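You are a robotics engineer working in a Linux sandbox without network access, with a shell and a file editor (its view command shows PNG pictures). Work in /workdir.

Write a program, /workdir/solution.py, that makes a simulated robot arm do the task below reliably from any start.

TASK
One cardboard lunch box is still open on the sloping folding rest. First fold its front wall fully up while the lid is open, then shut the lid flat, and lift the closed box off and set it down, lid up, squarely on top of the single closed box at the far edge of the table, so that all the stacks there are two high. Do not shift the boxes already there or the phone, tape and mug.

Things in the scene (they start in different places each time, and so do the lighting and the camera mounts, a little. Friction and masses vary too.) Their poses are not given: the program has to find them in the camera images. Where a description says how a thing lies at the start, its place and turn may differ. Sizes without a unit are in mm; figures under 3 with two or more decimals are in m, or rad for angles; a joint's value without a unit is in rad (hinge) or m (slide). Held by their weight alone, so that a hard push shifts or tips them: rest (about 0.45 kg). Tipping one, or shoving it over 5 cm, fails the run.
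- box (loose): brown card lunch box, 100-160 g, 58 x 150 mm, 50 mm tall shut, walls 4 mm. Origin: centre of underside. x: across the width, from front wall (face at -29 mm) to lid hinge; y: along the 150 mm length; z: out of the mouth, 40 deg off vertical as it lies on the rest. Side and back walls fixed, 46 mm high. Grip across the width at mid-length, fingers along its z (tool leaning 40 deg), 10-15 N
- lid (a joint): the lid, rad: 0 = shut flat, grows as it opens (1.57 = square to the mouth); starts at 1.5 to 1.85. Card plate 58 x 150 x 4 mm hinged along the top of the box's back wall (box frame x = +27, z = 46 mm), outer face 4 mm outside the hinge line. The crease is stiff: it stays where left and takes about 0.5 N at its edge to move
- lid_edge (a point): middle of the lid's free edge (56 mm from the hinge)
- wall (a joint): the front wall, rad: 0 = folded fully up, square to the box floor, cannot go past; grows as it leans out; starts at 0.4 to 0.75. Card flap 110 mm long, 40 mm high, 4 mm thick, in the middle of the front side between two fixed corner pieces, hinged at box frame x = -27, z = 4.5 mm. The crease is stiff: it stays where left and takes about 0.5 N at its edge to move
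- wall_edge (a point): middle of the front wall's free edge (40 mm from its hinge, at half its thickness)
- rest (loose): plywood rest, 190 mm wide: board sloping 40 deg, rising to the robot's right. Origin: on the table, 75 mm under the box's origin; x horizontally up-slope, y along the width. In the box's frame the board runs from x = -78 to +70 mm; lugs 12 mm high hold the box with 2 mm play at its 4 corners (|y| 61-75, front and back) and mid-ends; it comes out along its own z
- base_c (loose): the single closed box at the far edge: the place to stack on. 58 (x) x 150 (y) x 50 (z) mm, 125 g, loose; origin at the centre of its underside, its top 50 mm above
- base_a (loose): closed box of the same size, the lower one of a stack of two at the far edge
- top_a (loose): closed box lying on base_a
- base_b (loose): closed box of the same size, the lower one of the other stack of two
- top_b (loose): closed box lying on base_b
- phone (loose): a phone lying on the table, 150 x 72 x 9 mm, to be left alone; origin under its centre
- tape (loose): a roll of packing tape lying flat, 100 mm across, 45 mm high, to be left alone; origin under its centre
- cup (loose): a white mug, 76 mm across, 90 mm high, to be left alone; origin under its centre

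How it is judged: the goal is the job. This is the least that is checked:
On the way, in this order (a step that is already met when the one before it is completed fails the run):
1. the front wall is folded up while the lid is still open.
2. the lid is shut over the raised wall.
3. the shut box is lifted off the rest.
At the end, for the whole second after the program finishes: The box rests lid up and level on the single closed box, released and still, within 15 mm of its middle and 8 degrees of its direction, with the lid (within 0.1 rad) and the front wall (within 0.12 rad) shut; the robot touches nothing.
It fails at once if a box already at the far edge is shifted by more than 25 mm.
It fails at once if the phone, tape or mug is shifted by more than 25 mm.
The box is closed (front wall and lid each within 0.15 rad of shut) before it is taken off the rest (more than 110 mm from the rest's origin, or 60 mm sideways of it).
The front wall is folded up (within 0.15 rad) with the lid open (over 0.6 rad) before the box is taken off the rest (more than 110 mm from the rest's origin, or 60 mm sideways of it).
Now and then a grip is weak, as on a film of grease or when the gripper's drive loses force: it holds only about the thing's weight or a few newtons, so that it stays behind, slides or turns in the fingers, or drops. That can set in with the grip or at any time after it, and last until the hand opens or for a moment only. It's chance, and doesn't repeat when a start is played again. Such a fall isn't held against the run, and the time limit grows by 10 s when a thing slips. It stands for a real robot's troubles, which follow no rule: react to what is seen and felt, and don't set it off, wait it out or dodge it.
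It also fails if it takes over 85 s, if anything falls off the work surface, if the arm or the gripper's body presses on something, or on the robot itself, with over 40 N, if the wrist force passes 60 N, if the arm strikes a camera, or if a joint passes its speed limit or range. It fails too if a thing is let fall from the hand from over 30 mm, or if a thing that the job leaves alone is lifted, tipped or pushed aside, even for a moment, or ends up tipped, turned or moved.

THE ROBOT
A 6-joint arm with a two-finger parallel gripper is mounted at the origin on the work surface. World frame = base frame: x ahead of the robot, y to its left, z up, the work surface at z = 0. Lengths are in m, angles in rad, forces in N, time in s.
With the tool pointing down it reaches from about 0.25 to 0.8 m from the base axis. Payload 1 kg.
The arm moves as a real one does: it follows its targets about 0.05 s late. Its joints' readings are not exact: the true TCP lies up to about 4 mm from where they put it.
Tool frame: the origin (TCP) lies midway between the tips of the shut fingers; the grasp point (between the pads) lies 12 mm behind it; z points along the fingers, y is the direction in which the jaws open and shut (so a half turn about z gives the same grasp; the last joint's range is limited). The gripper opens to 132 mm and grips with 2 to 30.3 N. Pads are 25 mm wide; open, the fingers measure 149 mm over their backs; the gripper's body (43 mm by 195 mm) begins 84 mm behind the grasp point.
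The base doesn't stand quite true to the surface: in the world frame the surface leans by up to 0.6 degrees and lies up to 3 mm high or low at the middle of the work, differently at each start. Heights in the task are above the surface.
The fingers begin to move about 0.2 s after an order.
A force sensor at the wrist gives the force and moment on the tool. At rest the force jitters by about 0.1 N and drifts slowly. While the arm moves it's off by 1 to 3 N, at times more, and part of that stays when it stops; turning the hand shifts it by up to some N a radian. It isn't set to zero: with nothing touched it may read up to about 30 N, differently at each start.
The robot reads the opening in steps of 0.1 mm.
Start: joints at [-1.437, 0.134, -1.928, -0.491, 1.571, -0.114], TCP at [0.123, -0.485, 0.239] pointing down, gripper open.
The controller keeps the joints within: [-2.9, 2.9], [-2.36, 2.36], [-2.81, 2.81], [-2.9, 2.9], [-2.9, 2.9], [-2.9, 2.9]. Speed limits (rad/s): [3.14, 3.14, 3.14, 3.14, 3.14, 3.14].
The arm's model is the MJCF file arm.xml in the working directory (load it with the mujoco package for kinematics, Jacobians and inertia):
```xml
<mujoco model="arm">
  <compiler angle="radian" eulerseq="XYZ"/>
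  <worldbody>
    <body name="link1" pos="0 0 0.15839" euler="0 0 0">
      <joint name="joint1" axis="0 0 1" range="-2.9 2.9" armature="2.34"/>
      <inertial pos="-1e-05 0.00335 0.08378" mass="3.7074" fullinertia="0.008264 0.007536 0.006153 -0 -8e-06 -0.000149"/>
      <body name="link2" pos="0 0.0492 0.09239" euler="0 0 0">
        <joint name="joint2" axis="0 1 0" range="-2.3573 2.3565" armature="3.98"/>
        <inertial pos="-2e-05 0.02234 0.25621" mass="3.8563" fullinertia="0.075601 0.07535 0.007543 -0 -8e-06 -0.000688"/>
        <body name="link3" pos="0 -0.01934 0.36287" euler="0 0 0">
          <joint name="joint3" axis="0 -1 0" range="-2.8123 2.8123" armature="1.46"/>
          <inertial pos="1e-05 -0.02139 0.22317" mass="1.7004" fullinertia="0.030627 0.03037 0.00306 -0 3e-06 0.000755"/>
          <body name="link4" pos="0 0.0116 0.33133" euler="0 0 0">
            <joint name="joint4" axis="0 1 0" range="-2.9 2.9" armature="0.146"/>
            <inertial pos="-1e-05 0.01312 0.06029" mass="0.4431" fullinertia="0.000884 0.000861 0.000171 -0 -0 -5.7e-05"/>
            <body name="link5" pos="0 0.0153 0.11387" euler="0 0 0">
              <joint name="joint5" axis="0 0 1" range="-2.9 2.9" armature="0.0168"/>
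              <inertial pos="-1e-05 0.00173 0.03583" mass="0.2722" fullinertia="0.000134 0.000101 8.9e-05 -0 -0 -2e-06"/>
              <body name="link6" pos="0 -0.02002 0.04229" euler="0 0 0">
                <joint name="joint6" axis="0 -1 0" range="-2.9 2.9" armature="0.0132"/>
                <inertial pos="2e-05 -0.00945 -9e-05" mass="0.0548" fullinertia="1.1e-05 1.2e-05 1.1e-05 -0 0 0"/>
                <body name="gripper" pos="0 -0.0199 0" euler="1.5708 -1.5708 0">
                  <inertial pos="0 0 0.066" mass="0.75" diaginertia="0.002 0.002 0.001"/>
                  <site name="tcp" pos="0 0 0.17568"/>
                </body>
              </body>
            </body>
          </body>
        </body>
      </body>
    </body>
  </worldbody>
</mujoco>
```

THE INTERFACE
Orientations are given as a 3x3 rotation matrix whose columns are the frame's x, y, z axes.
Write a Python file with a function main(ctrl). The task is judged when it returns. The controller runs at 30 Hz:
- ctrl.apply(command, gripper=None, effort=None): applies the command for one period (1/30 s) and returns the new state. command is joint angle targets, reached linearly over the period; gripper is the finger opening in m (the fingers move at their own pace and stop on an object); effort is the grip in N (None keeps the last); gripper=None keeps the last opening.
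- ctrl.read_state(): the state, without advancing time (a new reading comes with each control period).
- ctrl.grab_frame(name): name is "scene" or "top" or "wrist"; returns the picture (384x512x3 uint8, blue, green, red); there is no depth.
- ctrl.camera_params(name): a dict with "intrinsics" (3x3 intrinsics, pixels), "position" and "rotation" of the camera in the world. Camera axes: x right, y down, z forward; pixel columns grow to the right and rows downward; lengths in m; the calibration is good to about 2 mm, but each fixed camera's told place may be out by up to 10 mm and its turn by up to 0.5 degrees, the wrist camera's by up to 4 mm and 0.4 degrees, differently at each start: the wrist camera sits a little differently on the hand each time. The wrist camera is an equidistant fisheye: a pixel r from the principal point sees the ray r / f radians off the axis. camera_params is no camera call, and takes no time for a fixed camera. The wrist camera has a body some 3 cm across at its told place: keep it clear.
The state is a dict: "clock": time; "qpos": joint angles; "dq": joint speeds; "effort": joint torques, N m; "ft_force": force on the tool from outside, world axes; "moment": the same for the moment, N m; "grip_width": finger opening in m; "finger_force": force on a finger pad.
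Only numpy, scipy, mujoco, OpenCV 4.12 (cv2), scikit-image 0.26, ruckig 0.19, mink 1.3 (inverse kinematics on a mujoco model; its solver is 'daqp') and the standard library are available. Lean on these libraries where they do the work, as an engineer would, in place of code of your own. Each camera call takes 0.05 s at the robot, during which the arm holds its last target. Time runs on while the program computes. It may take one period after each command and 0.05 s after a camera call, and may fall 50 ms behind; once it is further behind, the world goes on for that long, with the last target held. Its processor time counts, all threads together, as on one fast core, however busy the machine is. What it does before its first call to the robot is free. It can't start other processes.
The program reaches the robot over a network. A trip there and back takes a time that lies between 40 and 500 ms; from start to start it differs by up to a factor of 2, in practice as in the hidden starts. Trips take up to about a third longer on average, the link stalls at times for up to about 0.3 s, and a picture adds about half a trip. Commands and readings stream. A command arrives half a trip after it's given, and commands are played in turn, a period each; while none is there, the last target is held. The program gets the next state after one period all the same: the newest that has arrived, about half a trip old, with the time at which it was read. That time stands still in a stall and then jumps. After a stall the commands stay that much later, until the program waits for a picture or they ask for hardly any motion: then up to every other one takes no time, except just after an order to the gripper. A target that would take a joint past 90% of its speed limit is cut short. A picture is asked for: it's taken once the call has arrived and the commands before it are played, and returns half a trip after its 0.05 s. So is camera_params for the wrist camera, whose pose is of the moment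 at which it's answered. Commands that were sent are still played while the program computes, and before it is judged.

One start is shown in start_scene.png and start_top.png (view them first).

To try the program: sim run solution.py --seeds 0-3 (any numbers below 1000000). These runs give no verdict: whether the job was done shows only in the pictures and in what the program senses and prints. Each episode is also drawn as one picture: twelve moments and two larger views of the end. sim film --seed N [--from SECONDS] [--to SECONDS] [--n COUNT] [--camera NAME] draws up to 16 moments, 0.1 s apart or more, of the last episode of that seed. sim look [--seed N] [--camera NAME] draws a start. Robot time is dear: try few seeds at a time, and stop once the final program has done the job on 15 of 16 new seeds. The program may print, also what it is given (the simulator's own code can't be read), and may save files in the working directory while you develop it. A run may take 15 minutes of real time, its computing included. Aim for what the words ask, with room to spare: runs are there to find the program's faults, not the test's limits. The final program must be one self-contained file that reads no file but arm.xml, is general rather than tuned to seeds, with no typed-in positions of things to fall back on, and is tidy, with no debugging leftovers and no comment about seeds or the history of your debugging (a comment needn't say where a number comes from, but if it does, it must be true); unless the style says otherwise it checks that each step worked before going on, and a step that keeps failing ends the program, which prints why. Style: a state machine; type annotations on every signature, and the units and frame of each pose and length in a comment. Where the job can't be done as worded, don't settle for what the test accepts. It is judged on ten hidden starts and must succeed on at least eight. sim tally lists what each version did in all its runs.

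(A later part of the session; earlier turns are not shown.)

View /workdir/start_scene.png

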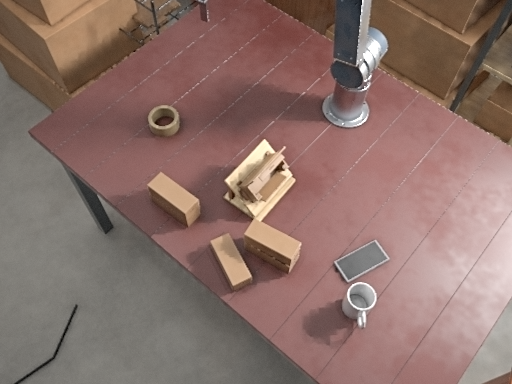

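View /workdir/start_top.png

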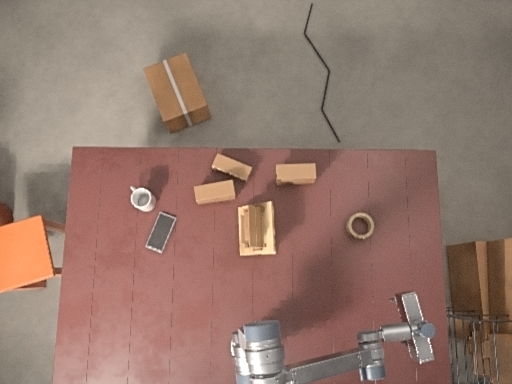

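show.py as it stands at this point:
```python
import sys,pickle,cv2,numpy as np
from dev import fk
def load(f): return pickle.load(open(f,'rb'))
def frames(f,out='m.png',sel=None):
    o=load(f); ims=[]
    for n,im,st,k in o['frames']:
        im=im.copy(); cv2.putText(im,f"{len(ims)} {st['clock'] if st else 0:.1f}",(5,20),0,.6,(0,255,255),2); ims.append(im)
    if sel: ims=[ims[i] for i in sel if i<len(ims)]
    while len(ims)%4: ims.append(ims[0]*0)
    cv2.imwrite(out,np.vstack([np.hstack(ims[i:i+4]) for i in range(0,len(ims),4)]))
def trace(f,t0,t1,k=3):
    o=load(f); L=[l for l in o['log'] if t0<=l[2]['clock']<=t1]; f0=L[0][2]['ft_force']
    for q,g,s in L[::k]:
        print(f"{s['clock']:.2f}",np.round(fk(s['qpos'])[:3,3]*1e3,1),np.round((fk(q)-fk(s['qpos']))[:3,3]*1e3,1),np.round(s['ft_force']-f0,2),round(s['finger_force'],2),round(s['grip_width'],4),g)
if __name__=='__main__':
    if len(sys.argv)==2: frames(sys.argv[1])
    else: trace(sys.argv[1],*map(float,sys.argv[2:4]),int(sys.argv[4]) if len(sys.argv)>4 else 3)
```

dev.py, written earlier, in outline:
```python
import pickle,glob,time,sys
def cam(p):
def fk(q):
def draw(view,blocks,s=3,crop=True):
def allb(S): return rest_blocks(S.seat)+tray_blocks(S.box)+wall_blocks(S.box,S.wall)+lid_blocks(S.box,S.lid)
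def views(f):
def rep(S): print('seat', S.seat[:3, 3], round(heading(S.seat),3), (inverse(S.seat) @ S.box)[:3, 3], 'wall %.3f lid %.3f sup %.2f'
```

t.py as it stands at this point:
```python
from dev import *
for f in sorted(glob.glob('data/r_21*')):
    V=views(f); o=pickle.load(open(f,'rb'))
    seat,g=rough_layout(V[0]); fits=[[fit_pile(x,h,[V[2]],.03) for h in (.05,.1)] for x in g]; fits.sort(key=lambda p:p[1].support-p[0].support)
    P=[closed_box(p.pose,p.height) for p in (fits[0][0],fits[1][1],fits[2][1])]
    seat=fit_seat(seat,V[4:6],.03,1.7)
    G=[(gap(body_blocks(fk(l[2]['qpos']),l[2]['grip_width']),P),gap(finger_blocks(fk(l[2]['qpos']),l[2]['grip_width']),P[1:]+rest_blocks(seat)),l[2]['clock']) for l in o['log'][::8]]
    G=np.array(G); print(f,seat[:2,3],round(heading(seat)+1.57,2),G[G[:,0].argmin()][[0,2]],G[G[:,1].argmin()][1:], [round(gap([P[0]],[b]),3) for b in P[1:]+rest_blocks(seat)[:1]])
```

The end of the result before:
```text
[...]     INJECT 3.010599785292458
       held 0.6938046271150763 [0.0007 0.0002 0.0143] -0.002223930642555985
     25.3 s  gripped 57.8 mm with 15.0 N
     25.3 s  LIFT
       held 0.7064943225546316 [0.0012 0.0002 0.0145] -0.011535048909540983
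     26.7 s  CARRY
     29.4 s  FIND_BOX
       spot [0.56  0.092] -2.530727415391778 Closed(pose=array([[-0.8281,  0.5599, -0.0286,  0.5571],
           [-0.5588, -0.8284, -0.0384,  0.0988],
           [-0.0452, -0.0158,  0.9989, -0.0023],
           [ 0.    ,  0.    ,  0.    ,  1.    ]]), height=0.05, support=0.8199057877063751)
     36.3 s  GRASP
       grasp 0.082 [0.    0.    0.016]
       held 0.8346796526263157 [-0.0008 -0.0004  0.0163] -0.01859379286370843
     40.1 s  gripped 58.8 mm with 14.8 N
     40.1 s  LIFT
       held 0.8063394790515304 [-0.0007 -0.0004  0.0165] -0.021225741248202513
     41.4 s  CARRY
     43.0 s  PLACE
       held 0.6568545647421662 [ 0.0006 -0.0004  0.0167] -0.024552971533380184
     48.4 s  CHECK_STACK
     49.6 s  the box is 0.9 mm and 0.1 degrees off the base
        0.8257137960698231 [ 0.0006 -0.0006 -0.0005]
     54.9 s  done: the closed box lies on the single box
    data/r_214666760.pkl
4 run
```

```bash
cd /workdir; python - <<'E'
from show import *
ims=[]
for f in ['214660893','214664258','214661713','214666760']:
    o=load(f'data/r_{f}.pkl'); F=o['frames']; k=[i for i,x in enumerate(F) if x[0]=='top'][1]
    ims.append(np.hstack([F[k-1][1],cv2.resize(F[k][1][110:302,120:376],None,fx=2,fy=2),F[k+1][1],F[k+2][1]]))
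cv2.imwrite('m.png',np.vstack(ims))
E
sim film --seed 7 --from 27.5 --to 34 --n 16
```

View /workdir/m.png

```text
picture: /workdir/pics/part_2_7.png
```

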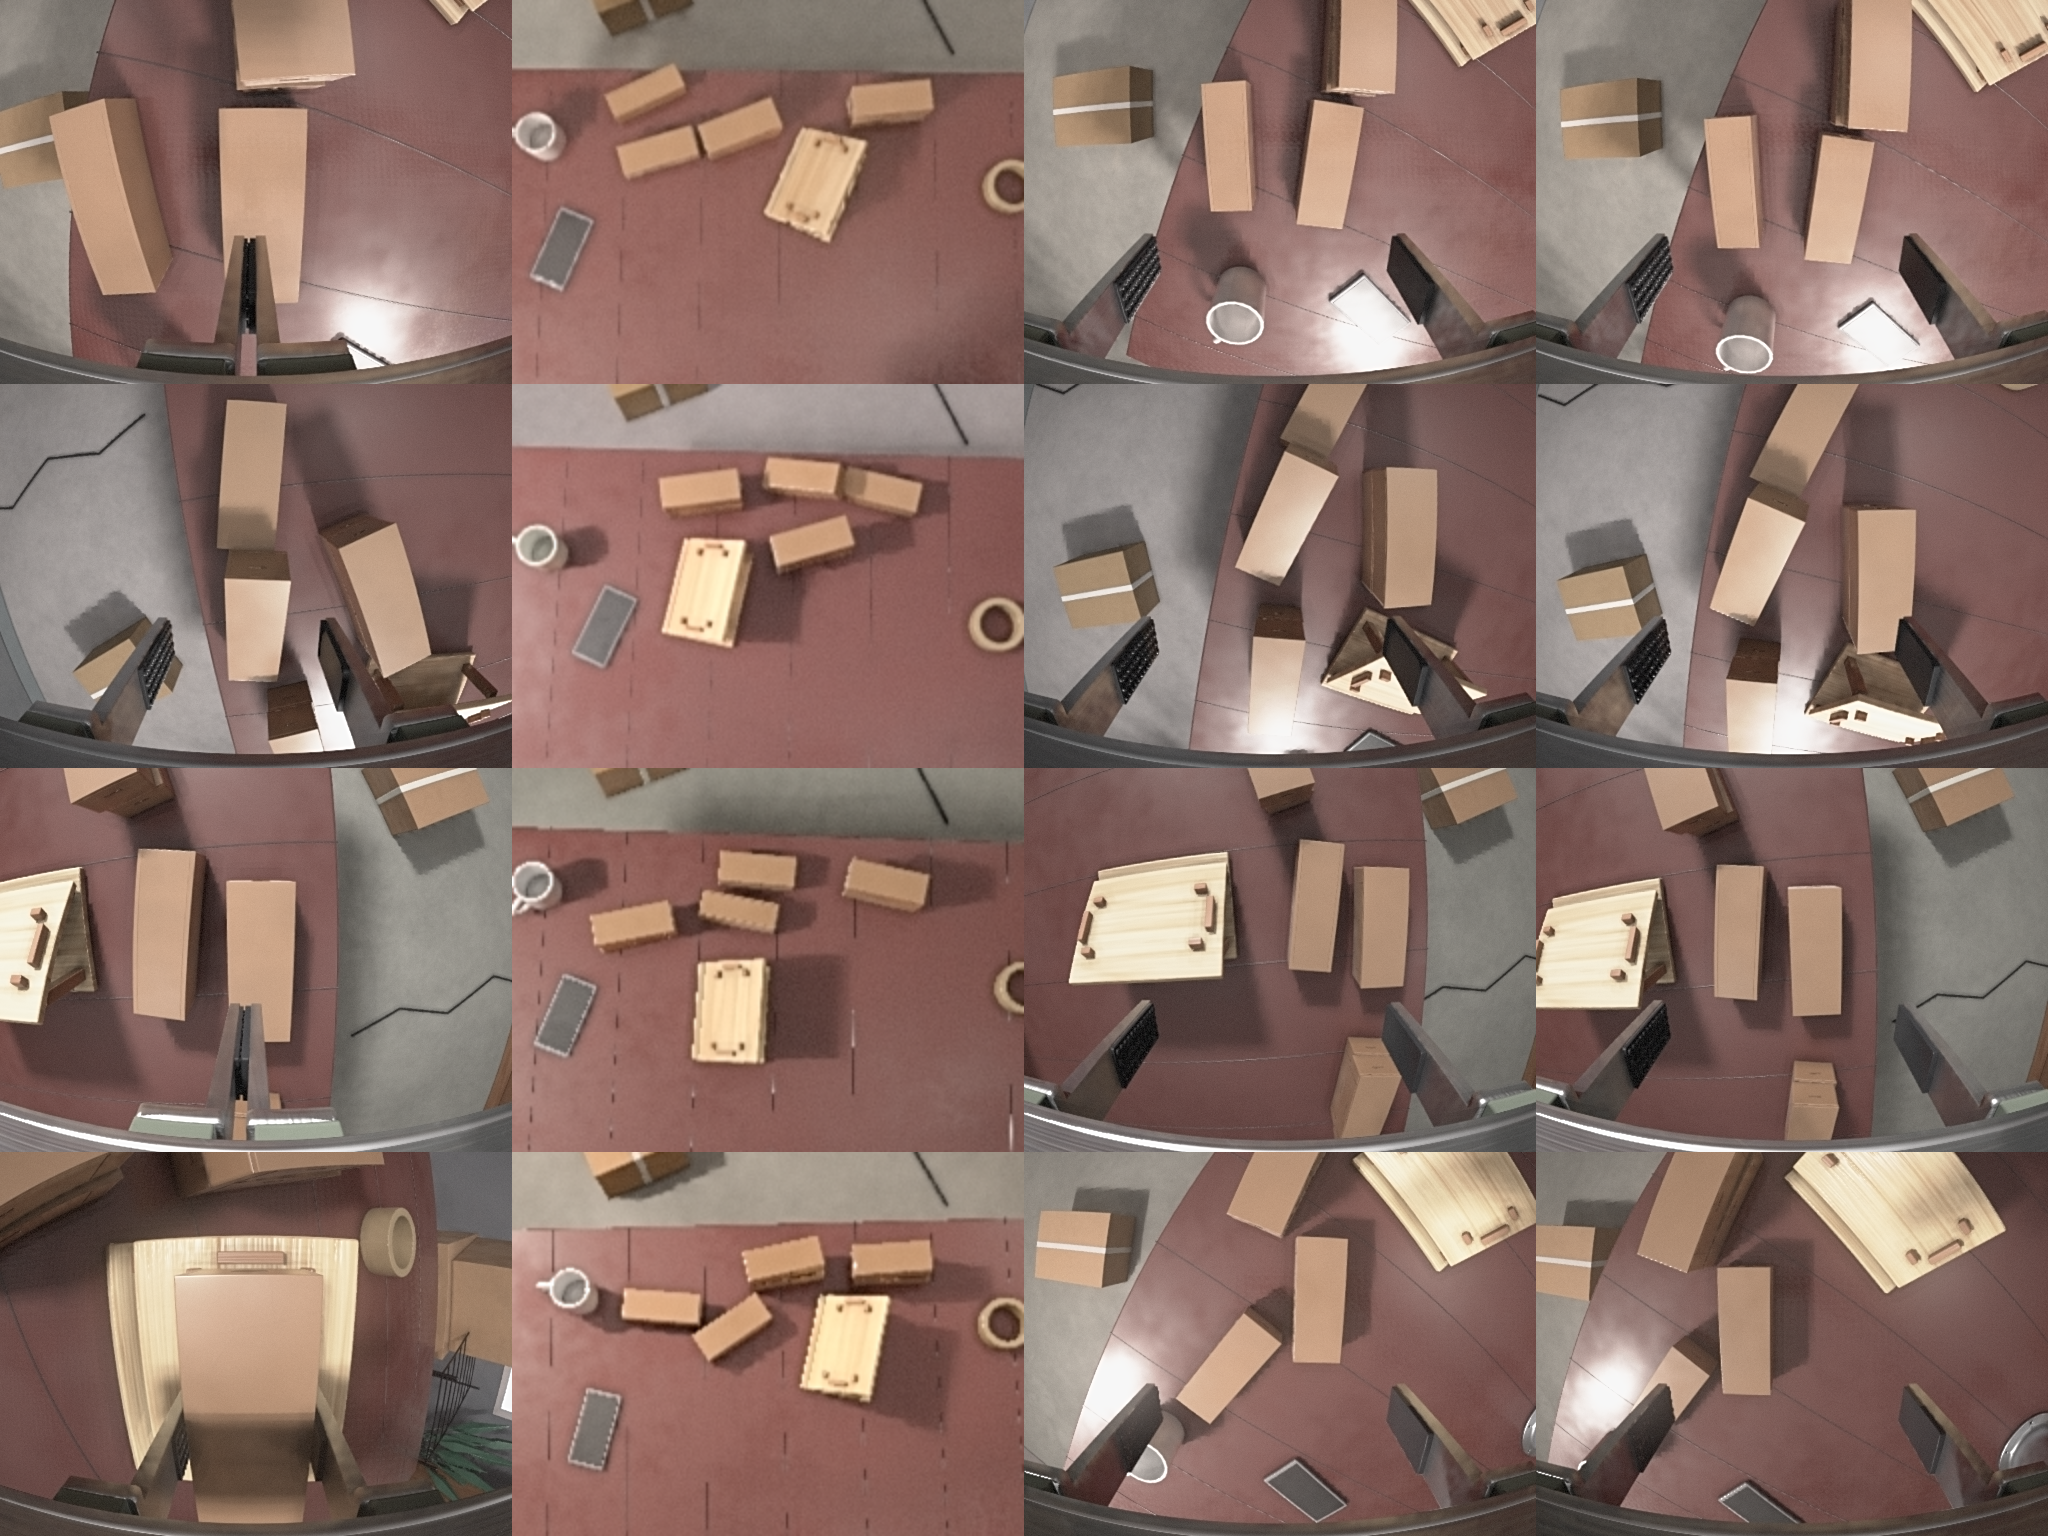

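```bash
cd /workdir; python - <<'E'
from show import *
def z(im,x,y,w=150,h=200): return cv2.resize(im[y:y+h,x:x+w],None,fx=4,fy=4,interpolation=cv2.INTER_CUBIC)
def F(f):
    F=load(f'data/r_{f}.pkl')['frames']; k=[i for i,x in enumerate(F) if x[0]=='top'][1]; return [x[1] for x in F[k-2:]]
a=F(214660893); b=F(214661713); c=F(214664258)
r1=np.hstack([z(a[1],30,95),z(a[3],130,50),z(b[1],100,65)])
r2=np.hstack([z(b[3],240,50),cv2.resize(c[0],(1200,900))[:800]])
cv2.imwrite('m.png',np.vstack([r1,r2]))
E
python show.py data/r_214664258.pkl 27.3 32 4
```

View /workdir/m.png

View /workdir/pics/part_2_7.png

```text
27.32 [489.1 190.6 108.9] [ 0.1 -0.   0.3] [0. 0. 0.] 14.99 0.0578 0.0
27.46 [489.  190.9 109.2] [-0.1 -0.4  3.2] [ 0.17 -0.28 -0.44] 14.99 0.0578 0.0
27.59 [490.1 194.8 112.7] [-1.8 -4.7  9. ] [ 0.34  0.44 -0.67] 14.99 0.0578 0.0
27.73 [488.7 195.7 120.8] [-0.9 -6.9 15.4] [-0.47  1.14 -0.19] 14.99 0.0578 0.0
27.86 [487.9 194.  135.9] [-0.4 -7.5 13.4] [ 0.12 -0.    1.43] 14.98 0.0578 0.0
27.99 [487.8 187.3 149.9] [-0.4 -3.7  7.9] [-0.18 -3.35  2.31] 14.99 0.0578 0.0
28.12 [489.  190.1 155.4] [ -1.3 -10.1   4.1] [-0.12 -0.11  1.89] 14.99 0.0578 0.0
28.26 [488.  183.7 161.2] [  2.6 -10.5  -1.8] [-0.22 -0.08  1.9 ] 14.99 0.0578 0.0
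28.39 [488.7 180.6 161.4] [  8.1 -18.1  -1.9] [-0.37  0.04  1.77] 14.99 0.0578 0.0
28.52 [492.7 172.8 161.3] [ 13.4 -24.6  -1.9] [-0.69  0.18  1.48] 14.98 0.0578 0.064
28.66 [500.6 159.2 163. ] [ 17.8 -28.7  -3.5] [-0.97 -0.61  1.24] 14.99 0.0578 0.064
28.78 [507.7 143.6 160.3] [ 25.7 -34.1  -0.9] [-0.29 -0.61  1.23] 14.98 0.0578 0.064
28.93 [522.2 123.5 160.7] [ 28.7 -38.1  -1.2] [ 0.46 -1.35  3.07] 0.0 0.0621 0.0
29.05 [538.1 102.9 161.7] [ 32.8 -44.7  -2.3] [ 0.46 -0.21  3.94] 0.1 0.0639 0.0
29.19 [557.5  76.  161.6] [ 35.5 -47.5  -2.2] [0.2  0.09 3.1 ] 0.05 0.0641 0.0
29.32 [578.2  47.9 161.5] [ 39.  -51.8  -2.1] [0.5  1.04 3.74] 14.76 0.0587 0.0
29.46 [601.4  17.1 161.7] [ 42.  -55.7  -2.2] [1.13 0.88 4.58] 14.74 0.0586 0.0
29.59 [626.2 -16.4 161.5] [ 43.3 -56.7  -2. ] [ 0.83 -1.9   2.53] 14.75 0.0586 0.0
29.73 [652.8 -52.  161.3] [ 34.3 -44.5  -1.8] [ 2.37 -1.97  1.14] 14.76 0.0584 0.0
29.86 [677.5 -84.8 161.5] [ 16.  -20.2  -2. ] [ 1.85 -2.57  1.15] 14.83 0.0582 0.0
29.99 [ 691.2 -103.2  161.3] [ 2.5 -2.1 -2. ] [ 2.56 -2.64  2.12] 14.82 0.0582 0.0
30.12 [ 693.7 -106.3  160.6] [ 0.1  1.  -5.7] [ 1.6  -1.72  1.29] 14.82 0.0582 0.0
30.26 [ 693.7 -106.3  160. ] [ -0.    0.9 -17.1] [ 1.62 -1.9   2.02] 14.81 0.0582 0.0
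30.38 [ 695.1 -106.5  152.8] [ -1.4   1.1 -28.5] [ 2.22 -1.89  2.49] 14.81 0.0582 0.0
30.52 [ 694.2 -106.1  132.6] [ -0.5   0.8 -27. ] [ 2.5  -1.89  3.44] 14.82 0.0582 0.0
30.65 [ 693.9 -106.3  113.4] [ -0.2   1.  -19.9] [ 2.54 -2.86  3.84] 14.9 0.0582 0.0
30.79 [ 693.3 -106.1   95.9] [ 0.4  0.7 -6.8] [ 2.03 -2.4   3.02] 14.9 0.058 0.0
30.93 [ 695.5 -106.    92.2] [-1.8  0.6 -3.2] [ 1.99 -0.2  11.89] 14.93 0.058 0.0
31.26 [ 695.7 -106.    92.1] [-2.   0.7 -3.1] [ 1.98 -0.07 10.92] 14.93 0.058 0.0
31.48 [ 695.7 -106.    92.1] [-2.   0.7 -3.1] [ 1.97 -0.19 10.91] 14.93 0.058 0.0
31.61 [ 695.7 -106.    92.1] [-2.1  0.1 -3.5] [ 1.89 -0.22 10.98] 14.93 0.058 0.0
31.74 [ 695.9 -103.8   91.2] [-2.6 -5.5 -4.6] [ 1.91 -1.54  4.07] 14.91 0.058 0.0
31.88 [ 695.6 -102.8   88.9] [ -2.9 -11.8  -6.8] [ 3.18 -0.11 10.53] 14.95 0.058 0.0
```

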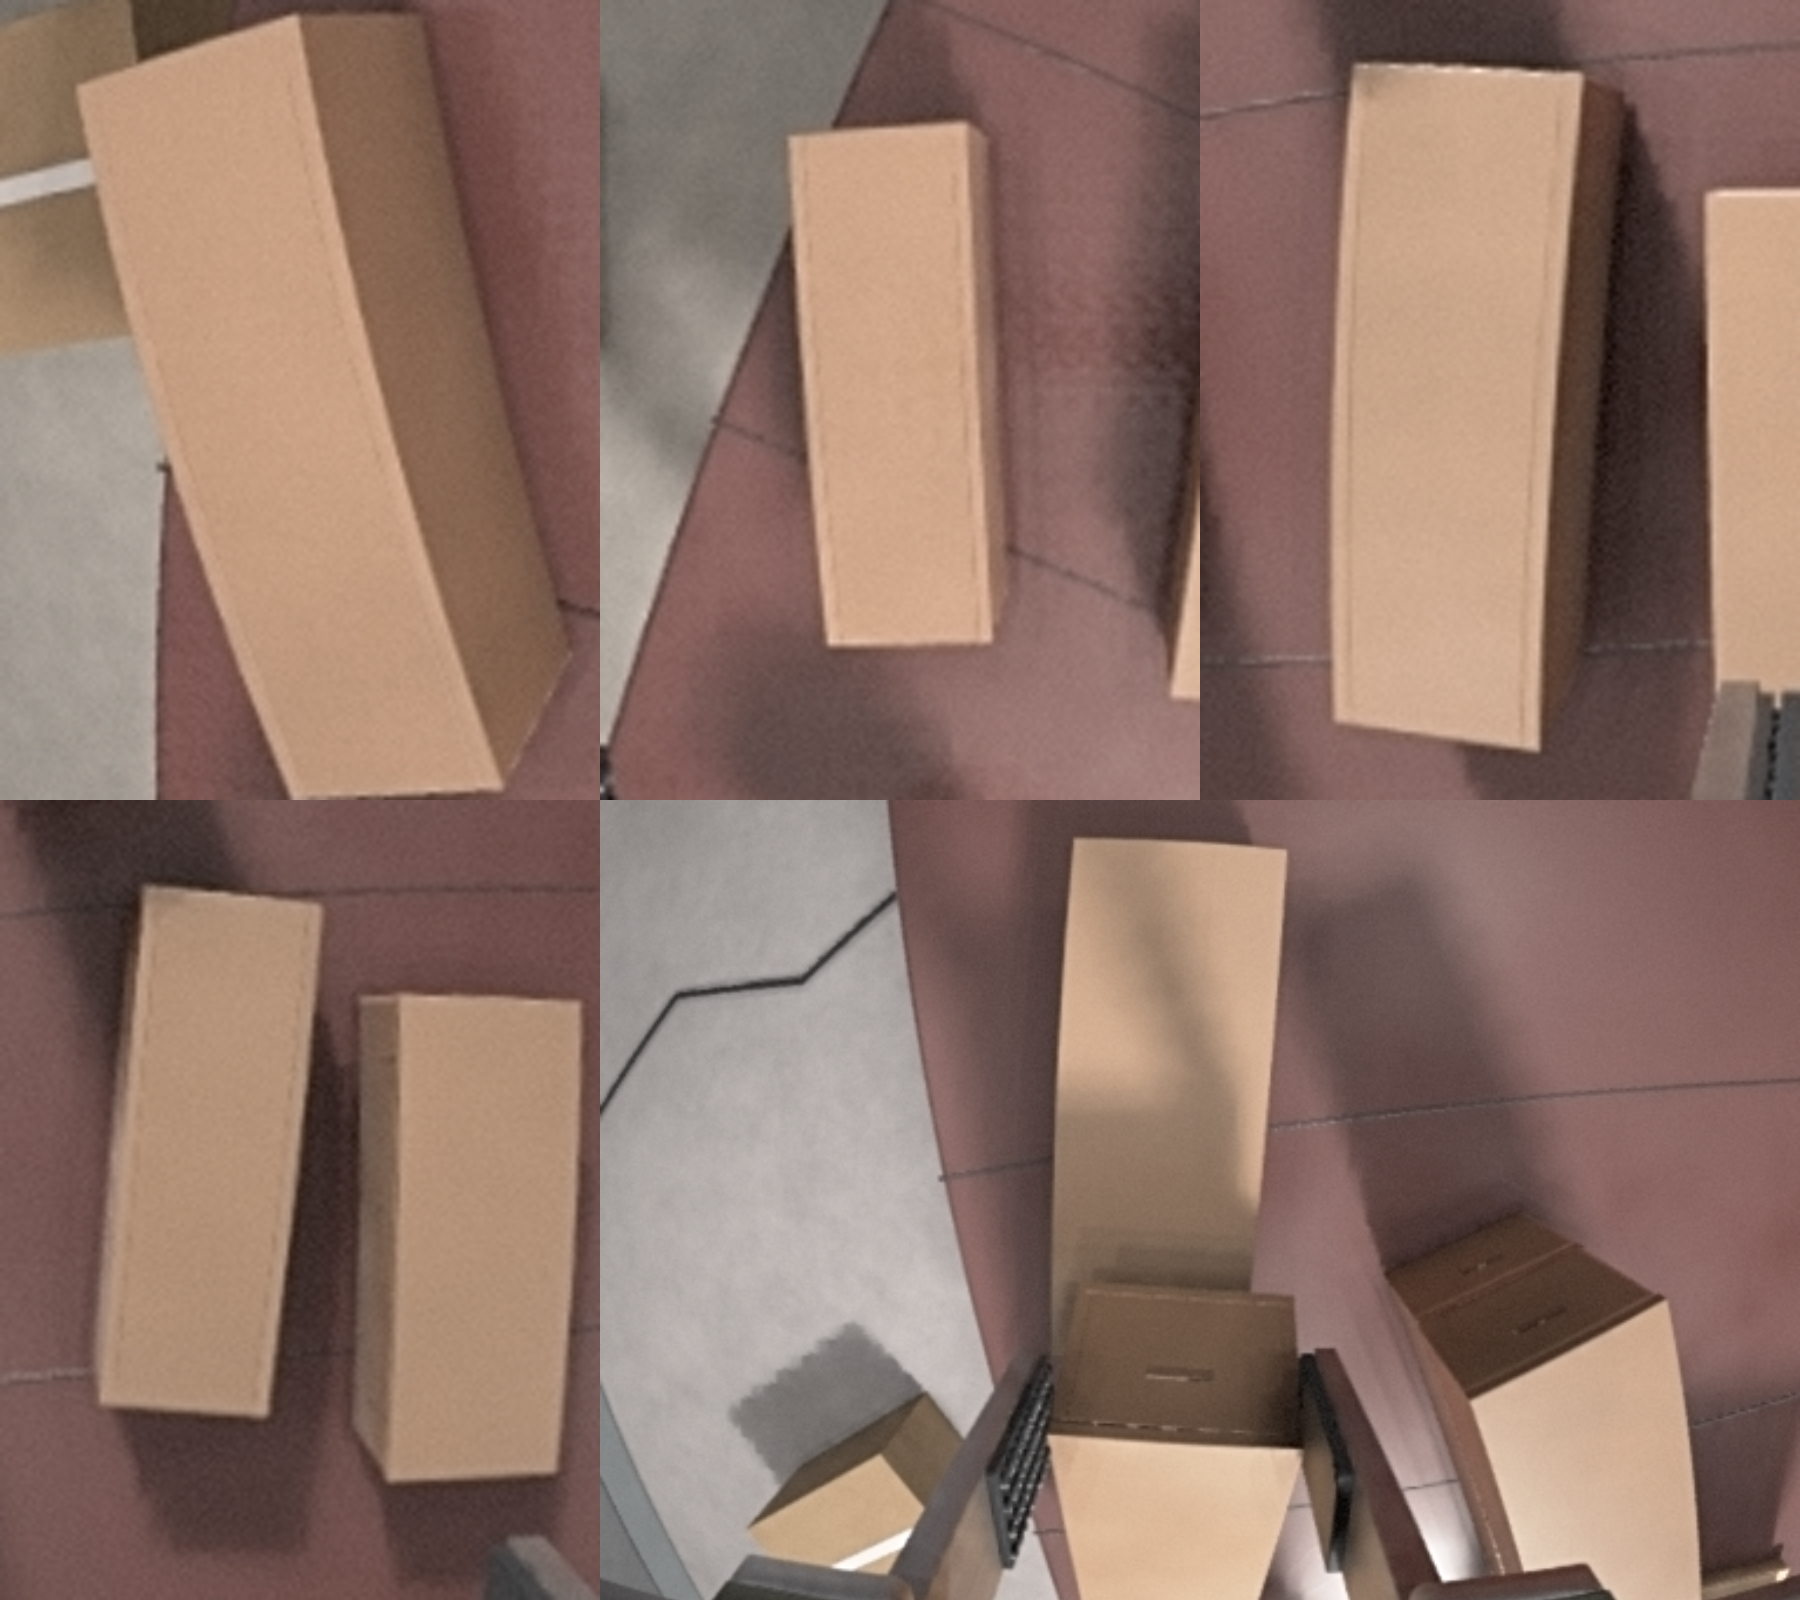

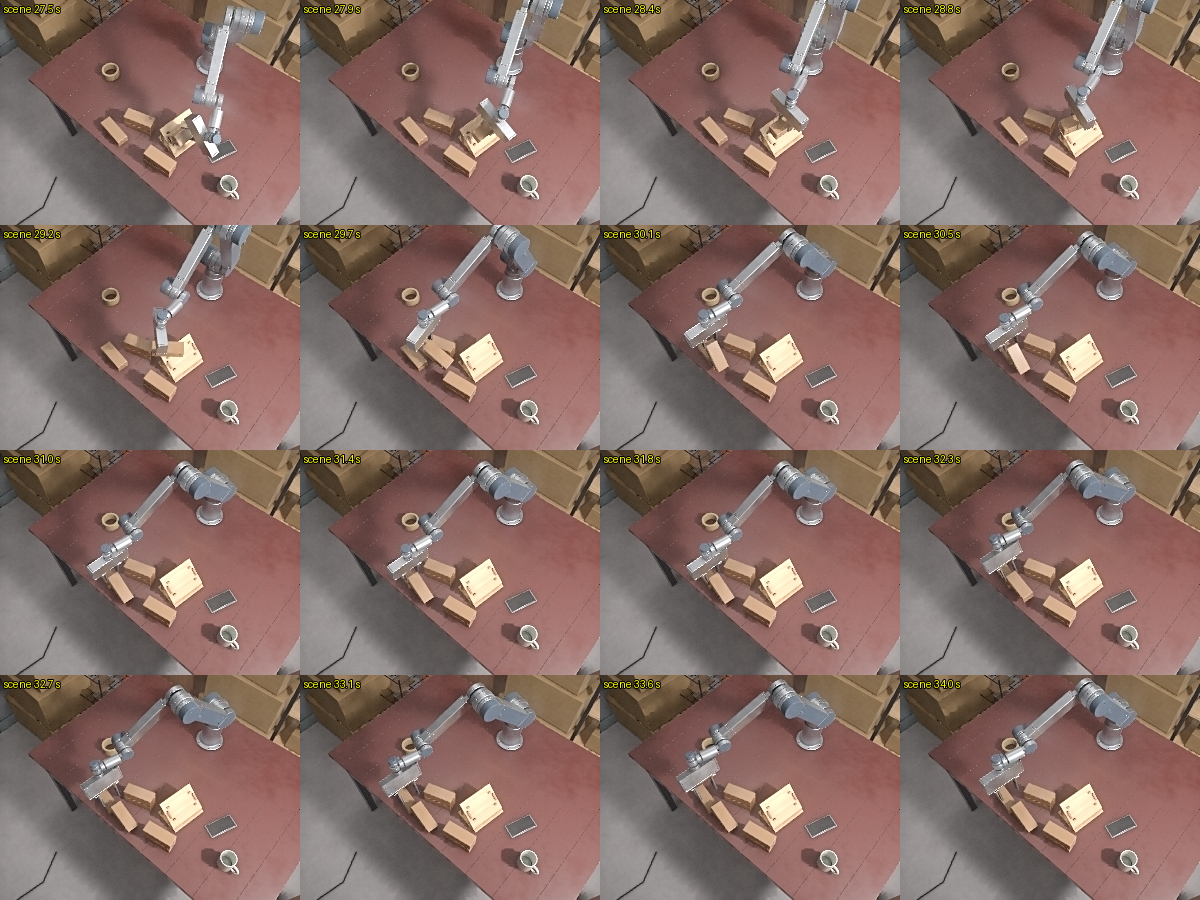

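```bash
cd /workdir; cat > t.py <<'E'
from dev import *
def face(v,pose):
    ends=[s for s in (1,-1) if s*transform(inverse(pose),v.camera[:3,3])[1]>0.10]
    if not ends: return None
    x,z=np.meshgrid(np.arange(-.029,.0291,.00025),np.arange(.05,-.0001,-.00025))
    P=transform(pose,np.dstack([x,x*0+ends[0]*.075,z])); im=sample(v.image,v.project(P)).astype(float)
    im=np.clip((im-im.mean((0,1)))*4+128,0,255).astype(np.uint8)
    cv2.putText(im,str((transform(inverse(pose),v.camera[:3,3])*1e3).astype(int)),(0,12),0,.4,(0,255,255)); return im
ims=[]
for f in ['214660893','214664258','214661713','214666760','214388936','214390135']:
    V=views(f'data/r_{f}.pkl')
    seat,g=rough_layout(V[0]); fits=[[fit_pile(x,h,[V[2]],.03) for h in (.05,.1)] for x in g]; fits.sort(key=lambda p:p[1].support-p[0].support)
    for v in [V[3]]+V[-2:]:
      if v.fisheye:
        for p in (fits[0][0],fits[1][1],fits[2][1]):
            q=fit_pile(p.pose,p.height,[v],.006)
            if q.support>.7:
                im=face(v,q.pose@shift(z=q.height-.05))
                if im is not None: ims.append(im)
grid(ims[:28],7)
E
python t.py
```

View /workdir/m.png

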